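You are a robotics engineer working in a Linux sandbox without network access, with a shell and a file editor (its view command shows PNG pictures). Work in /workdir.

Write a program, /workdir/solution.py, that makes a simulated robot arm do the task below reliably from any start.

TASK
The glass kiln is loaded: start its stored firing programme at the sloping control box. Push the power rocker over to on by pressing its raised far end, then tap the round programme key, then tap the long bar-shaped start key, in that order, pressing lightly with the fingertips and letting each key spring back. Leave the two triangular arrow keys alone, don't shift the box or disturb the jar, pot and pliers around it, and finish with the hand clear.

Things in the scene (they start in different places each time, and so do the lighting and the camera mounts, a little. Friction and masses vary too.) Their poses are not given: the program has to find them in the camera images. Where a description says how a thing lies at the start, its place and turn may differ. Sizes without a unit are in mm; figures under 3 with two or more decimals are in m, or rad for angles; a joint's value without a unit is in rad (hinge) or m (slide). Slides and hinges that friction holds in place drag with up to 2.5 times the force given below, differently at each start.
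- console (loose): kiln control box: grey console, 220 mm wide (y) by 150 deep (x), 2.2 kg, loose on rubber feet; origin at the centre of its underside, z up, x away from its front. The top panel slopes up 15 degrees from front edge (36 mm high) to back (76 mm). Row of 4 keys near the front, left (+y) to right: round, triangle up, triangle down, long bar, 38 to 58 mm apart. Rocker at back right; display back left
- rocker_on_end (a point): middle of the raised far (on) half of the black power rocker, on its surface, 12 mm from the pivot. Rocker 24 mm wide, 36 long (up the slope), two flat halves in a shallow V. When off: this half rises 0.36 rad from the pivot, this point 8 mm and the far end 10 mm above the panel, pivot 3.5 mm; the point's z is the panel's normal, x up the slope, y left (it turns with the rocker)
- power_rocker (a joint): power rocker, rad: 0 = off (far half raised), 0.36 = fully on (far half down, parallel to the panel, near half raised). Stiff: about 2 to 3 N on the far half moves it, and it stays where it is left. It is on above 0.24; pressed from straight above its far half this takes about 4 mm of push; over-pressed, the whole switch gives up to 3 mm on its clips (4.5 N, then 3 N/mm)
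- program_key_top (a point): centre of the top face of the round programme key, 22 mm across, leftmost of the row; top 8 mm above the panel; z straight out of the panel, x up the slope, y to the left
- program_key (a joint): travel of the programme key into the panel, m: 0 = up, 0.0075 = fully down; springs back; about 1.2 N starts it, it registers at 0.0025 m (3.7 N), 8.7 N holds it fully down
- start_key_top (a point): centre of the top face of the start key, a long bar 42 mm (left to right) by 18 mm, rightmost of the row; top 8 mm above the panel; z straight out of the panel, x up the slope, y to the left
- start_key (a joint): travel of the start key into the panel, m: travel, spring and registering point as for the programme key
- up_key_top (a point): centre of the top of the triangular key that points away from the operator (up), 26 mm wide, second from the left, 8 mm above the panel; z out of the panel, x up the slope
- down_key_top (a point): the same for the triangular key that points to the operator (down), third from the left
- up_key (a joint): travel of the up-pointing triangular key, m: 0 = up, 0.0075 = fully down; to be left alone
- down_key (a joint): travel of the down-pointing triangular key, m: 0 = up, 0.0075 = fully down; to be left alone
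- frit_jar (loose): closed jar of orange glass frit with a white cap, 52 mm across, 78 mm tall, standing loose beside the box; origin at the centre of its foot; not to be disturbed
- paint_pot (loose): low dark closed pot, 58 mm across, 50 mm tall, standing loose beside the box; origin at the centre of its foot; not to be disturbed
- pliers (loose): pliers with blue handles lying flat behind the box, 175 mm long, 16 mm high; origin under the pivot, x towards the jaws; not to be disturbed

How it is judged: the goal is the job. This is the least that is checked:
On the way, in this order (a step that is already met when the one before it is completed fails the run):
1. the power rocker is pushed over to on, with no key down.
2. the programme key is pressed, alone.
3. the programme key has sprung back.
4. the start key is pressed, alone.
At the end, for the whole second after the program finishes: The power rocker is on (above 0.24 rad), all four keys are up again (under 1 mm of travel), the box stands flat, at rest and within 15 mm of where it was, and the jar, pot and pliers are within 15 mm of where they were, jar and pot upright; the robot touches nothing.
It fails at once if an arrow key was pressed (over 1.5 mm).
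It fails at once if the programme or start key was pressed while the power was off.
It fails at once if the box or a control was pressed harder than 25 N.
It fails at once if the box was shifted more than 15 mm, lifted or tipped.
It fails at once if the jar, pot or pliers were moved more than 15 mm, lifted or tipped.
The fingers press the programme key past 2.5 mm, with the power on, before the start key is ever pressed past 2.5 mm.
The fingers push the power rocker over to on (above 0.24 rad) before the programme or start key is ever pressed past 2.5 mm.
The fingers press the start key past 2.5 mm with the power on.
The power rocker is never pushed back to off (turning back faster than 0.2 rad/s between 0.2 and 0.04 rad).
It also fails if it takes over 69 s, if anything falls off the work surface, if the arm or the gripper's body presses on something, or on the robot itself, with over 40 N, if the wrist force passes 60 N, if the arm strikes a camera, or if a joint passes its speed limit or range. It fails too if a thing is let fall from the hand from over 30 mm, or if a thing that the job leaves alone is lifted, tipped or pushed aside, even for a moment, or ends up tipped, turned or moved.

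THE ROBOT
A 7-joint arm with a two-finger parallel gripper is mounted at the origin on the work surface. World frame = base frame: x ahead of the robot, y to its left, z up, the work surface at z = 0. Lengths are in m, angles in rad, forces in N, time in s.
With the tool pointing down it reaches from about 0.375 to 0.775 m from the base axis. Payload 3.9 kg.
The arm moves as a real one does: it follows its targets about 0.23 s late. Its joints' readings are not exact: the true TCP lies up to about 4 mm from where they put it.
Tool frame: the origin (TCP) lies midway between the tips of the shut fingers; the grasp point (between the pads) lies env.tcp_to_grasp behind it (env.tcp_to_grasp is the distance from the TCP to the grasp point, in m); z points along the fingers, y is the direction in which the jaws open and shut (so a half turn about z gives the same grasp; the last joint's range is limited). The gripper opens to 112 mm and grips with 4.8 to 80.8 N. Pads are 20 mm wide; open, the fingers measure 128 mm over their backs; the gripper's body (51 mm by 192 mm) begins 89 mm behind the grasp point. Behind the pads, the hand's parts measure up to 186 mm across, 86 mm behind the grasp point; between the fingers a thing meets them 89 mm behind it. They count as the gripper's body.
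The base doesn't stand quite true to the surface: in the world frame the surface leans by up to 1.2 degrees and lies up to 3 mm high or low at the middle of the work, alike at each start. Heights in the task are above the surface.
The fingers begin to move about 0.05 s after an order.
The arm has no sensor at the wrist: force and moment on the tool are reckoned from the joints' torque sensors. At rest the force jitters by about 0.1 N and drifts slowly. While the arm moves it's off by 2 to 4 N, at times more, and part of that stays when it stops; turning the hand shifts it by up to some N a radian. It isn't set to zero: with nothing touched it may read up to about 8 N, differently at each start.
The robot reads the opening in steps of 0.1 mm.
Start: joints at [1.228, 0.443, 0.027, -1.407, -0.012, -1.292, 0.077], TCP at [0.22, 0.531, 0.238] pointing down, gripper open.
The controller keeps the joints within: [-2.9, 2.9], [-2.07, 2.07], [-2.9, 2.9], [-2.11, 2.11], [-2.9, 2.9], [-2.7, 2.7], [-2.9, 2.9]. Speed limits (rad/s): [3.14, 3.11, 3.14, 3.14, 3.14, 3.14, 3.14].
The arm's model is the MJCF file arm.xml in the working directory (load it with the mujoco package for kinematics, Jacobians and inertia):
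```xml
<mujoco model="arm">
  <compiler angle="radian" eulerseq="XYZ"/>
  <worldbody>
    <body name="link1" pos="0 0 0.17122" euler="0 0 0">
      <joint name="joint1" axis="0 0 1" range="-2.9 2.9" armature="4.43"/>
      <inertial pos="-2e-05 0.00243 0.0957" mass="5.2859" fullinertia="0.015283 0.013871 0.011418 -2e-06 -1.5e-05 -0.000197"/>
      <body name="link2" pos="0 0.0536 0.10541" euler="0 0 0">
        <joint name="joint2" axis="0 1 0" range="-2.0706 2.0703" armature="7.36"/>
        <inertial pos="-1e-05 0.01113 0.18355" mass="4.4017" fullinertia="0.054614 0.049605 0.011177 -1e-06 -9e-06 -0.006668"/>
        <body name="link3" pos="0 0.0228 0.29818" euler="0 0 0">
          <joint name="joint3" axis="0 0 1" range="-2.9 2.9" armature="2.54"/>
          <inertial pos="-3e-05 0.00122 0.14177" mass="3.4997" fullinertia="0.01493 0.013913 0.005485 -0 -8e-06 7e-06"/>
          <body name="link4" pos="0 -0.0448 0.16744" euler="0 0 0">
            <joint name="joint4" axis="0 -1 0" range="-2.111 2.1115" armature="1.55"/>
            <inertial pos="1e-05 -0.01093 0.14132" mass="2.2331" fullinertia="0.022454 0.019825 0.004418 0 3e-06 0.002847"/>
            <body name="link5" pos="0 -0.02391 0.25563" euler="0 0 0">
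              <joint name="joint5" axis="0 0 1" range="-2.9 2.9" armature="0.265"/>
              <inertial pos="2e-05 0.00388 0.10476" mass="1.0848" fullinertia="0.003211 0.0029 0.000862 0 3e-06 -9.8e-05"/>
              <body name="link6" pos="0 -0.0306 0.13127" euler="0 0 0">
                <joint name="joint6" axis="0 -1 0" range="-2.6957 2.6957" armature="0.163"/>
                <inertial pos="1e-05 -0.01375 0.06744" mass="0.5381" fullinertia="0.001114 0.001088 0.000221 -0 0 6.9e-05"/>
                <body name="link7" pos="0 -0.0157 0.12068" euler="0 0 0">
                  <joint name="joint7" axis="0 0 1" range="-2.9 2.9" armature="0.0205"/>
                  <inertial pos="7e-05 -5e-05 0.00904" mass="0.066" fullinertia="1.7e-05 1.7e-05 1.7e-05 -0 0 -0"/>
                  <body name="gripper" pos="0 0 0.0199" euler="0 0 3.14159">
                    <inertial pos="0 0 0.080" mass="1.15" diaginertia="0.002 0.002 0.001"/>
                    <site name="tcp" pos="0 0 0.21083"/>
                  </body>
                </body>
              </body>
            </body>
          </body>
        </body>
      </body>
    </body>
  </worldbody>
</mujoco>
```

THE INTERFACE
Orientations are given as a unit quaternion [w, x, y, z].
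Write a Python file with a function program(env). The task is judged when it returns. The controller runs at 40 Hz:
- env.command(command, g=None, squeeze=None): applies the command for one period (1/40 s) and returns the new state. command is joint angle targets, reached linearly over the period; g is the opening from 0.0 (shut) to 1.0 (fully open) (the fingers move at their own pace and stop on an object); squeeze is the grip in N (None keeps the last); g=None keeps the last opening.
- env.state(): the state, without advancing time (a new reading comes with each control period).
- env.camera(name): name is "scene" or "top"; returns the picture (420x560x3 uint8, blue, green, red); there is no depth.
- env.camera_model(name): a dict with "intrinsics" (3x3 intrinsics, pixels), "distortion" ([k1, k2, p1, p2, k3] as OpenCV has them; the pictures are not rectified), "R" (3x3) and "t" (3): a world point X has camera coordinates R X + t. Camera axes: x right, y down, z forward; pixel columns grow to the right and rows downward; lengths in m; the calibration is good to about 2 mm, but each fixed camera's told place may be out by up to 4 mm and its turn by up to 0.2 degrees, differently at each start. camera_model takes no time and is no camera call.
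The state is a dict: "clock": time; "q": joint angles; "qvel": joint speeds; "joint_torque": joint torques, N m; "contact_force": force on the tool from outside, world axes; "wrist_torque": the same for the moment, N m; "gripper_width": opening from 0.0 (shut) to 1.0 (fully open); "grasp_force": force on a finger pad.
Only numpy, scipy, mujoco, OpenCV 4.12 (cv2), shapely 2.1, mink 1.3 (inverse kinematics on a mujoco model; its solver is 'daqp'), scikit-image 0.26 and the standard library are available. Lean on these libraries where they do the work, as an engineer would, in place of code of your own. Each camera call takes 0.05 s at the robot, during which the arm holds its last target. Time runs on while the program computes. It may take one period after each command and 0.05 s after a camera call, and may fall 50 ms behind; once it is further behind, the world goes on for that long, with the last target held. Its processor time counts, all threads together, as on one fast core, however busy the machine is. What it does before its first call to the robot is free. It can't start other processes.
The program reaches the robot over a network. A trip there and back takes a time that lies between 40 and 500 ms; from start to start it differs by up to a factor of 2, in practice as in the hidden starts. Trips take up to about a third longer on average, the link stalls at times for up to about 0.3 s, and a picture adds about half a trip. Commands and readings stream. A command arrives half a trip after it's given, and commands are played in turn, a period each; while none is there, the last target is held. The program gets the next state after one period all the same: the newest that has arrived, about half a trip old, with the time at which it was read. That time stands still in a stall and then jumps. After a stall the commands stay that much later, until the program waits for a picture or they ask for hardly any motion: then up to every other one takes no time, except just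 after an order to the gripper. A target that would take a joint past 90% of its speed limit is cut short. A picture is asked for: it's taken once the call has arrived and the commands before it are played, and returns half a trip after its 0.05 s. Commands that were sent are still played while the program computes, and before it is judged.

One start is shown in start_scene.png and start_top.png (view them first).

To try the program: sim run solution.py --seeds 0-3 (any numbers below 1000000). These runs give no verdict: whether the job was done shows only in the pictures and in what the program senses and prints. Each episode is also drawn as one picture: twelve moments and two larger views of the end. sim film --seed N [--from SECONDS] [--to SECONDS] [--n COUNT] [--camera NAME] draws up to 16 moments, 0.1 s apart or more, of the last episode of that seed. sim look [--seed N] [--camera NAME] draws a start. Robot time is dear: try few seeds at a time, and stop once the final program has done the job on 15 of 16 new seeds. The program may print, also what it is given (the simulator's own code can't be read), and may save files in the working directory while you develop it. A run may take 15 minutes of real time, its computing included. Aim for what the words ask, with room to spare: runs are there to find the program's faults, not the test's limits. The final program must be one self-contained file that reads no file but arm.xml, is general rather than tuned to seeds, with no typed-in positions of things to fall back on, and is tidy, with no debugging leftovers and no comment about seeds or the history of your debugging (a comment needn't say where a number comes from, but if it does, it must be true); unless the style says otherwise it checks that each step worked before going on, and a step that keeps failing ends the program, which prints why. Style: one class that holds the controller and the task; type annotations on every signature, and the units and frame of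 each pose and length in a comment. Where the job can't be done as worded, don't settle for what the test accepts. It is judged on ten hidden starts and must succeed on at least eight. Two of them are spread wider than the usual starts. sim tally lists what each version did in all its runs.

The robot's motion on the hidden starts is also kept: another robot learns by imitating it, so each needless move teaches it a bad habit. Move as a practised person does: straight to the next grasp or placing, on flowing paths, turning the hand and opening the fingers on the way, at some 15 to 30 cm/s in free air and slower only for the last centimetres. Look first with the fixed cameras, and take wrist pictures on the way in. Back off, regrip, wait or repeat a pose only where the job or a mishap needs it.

View /workdir/start_scene.png

View /workdir/start_top.png

```bash
cd /workdir; ls -la; sim --help; sim run --help; sim look --help; nproc; python -V
```

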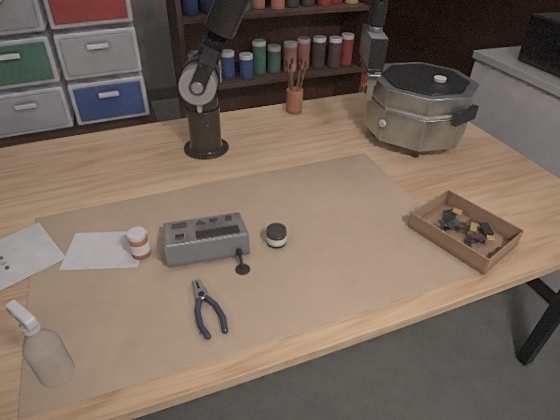

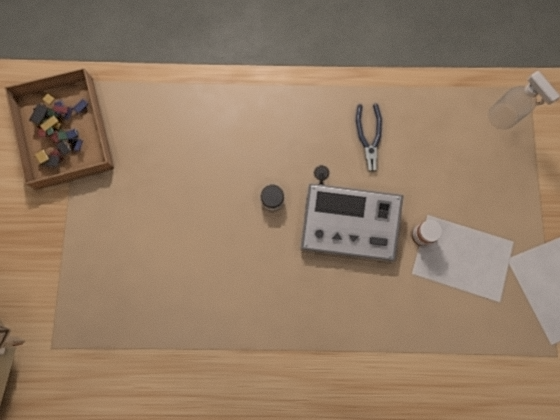

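```text
total 600
drwxr-xr-x  3 agent agent   4096 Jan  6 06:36 .
drwxr-xr-x 23 root  root    4096 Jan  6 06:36 ..
-rw-r--r--  1 agent agent   2406 Jan  1  1970 arm.xml
drwxr-xr-x  2 agent agent   4096 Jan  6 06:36 pics
-rw-r--r--  1 agent agent 307012 Jan  1  1970 start_scene.png
-rw-r--r--  1 agent agent 290366 Jan  1  1970 start_top.png
usage: sim [-h] {run,look,film,tally} ...

positional arguments:
  {run,look,film,tally}

options:
  -h, --help            show this help message and exit
usage: sim run [-h] [--seeds SEEDS] [--film] program

positional arguments:
  program

options:
  -h, --help     show this help message and exit
  --seeds SEEDS
  --film
usage: sim look [-h] [--seed SEED] [--camera CAMERA]

options:
  -h, --help       show this help message and exit
  --seed SEED
  --camera CAMERA
4
Python 3.13.15
```

```bash
cd /workdir; mkdir -p data; cat > grab.py <<'E'
import numpy as np, cv2, pickle, time, os
def program(env):
    d={}
    for n in ("top","scene"):
        d[n]=[env.camera(n) for _ in range(2)]; d[n+"_m"]=env.camera_model(n)
    d['s']=env.state()
    k=len(os.listdir('data'))
    pickle.dump(d,open(f'data/{time.time():.3f}.pkl','wb'))
    print(d['top_m'],d['scene_m'],d['s'],env.tcp_to_grasp, [a for a in dir(env) if a[0]!='_'])
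E
sim run grab.py --seeds 0-1; ls data pics; sim look --seed 2 --camera top; sim tally
```

```text
seed 0: ran (2.47 s)
  peaks (forces smoothed over 0.04 s; joint_speed as a share of its limit): {'wrist_N': 0.03, 'joint_speed': 0.0}
  printed:
    {'intrinsics': array([[502.4416731 ,   0.        , 280.84109424],
           [  0.        , 502.4416731 , 201.31336132],
           [  0.        ,   0.        ,   1.        ]]), 'distortion': array([0.06394571, 0.        , 0.        , 0.        , 0.        ]), 'R': array([[-0.0226253 , -0.99960348, -0.01676259],
           [-0.97471218,  0.0257842 , -0.22197147],
           [ 0.22231566,  0.01131652, -0.97490906]]), 't': array([0.05519523, 0.57768718, 1.08402303])} {'intrinsics': array([[417.28800119,   0.        , 277.24668737],
           [  0.        , 417.28800119, 217.02528828],
           [  0.        ,   0.        ,   1.        ]]), 'distortion': array([-0.06376167,  0.        ,  0.        ,  0.        ,  0.        ]), 'R': array([[ 0.36900292,  0.92930231,  0.01529927],
           [ 0.59885287, -0.22513664, -0.76856277],
           [-0.71078273,  0.29276392, -0.63959143]]), 't': array([-0.2625944 , -0.27524779,  1.58978771])} {'clock': 1.0917, 'q': array([ 1.22790555,  0.44352874,  0.02748873, -1.4080368 , -0.01208806,
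           -1.2915968 ,  0.07699894]), 'qvel': array([-9.68760941e-04, -7.03988806e-04, -1.44179820e-04, -6.43270485e-04,
            1.16998162e-05, -1.67285380e-03, -1.12208386e-03]), 'joint_torque': array([ 3.17522889e-01, -4.68360054e+01, -1.26315874e+00,  1.30589898e+01,
           -4.50840730e-01, -4.34297150e-01, -4.60341340e-02]), 'contact_force': array([ 1.40923387,  1.17557733, -1.70615163]), 'wrist_torque': array([ 0.11951504, -0.30191714, -0.06792841]), 'grasp_force': 0.0, 'gripper_width': 1.0000089206066012} 0.0115 ['MotionError', 'camera', 'camera_model', 'command', 'state', 'tcp_to_grasp']
seed 1: ran (2.43 s)
  peaks (forces smoothed over 0.04 s; joint_speed as a share of its limit): {'wrist_N': 0.03, 'joint_speed': 0.0}
  printed:
    {'intrinsics': array([[502.4416731 ,   0.        , 280.84109424],
           [  0.        , 502.4416731 , 201.31336132],
           [  0.        ,   0.        ,   1.        ]]), 'distortion': array([0.06394571, 0.        , 0.        , 0.        , 0.        ]), 'R': array([[-0.0385223 , -0.99898855, -0.02319277],
           [-0.97251568,  0.04281491, -0.22886708],
           [ 0.22962859,  0.01373885, -0.97318136]]), 't': array([0.07737338, 0.57500911, 1.10509288])} {'intrinsics': array([[417.28800119,   0.        , 277.24668737],
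           [  0.        , 417.28800119, 217.02528828],
           [  0.        ,   0.        ,   1.        ]]), 'distortion': array([-0.06376167,  0.        ,  0.        ,  0.        ,  0.        ]), 'R': array([[ 0.39510788,  0.91844438,  0.01869991],
           [ 0.57233123, -0.2301879 , -0.78705177],
           [-0.71855878,  0.3216729 , -0.61660345]]), 't': array([-0.28503954, -0.25968804,  1.5756572 ])} {'clock': 1.0583, 'q': array([ 1.22791209,  0.44353286,  0.02749555, -1.40802379, -0.01210249,
           -1.29158758,  0.07699637]), 'qvel': array([ 7.45687401e-04, -7.71310908e-04, -9.25946339e-04, -6.13713724e-04,
           -4.99456170e-05,  1.71254255e-04, -4.86856756e-04]), 'joint_torque': array([  0.1199841 , -45.77667885,  -1.22936876,  13.71646799,
            -0.77779897,   0.322466  ,  -0.07709892]), 'contact_force': array([-0.23103366, -2.15942525, -0.44345526]), 'wrist_torque': array([-0.08202337,  0.02185626, -0.08621552]), 'grasp_force': 0.0, 'gripper_width': 1.0000089206066012} 0.0115 ['MotionError', 'camera', 'camera_model', 'command', 'state', 'tcp_to_grasp']
2 run
data:
1799217395.871.pkl
1799217395.967.pkl

pics:
picture: /workdir/pics/look_1.png
version 1, grab.py: 2 runs, on seeds 0-1; peak wrist force 0 N, highest fall 0 mm, largest shift of a thing to be left alone 0 mm
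The program as it stands hasn't run.
```

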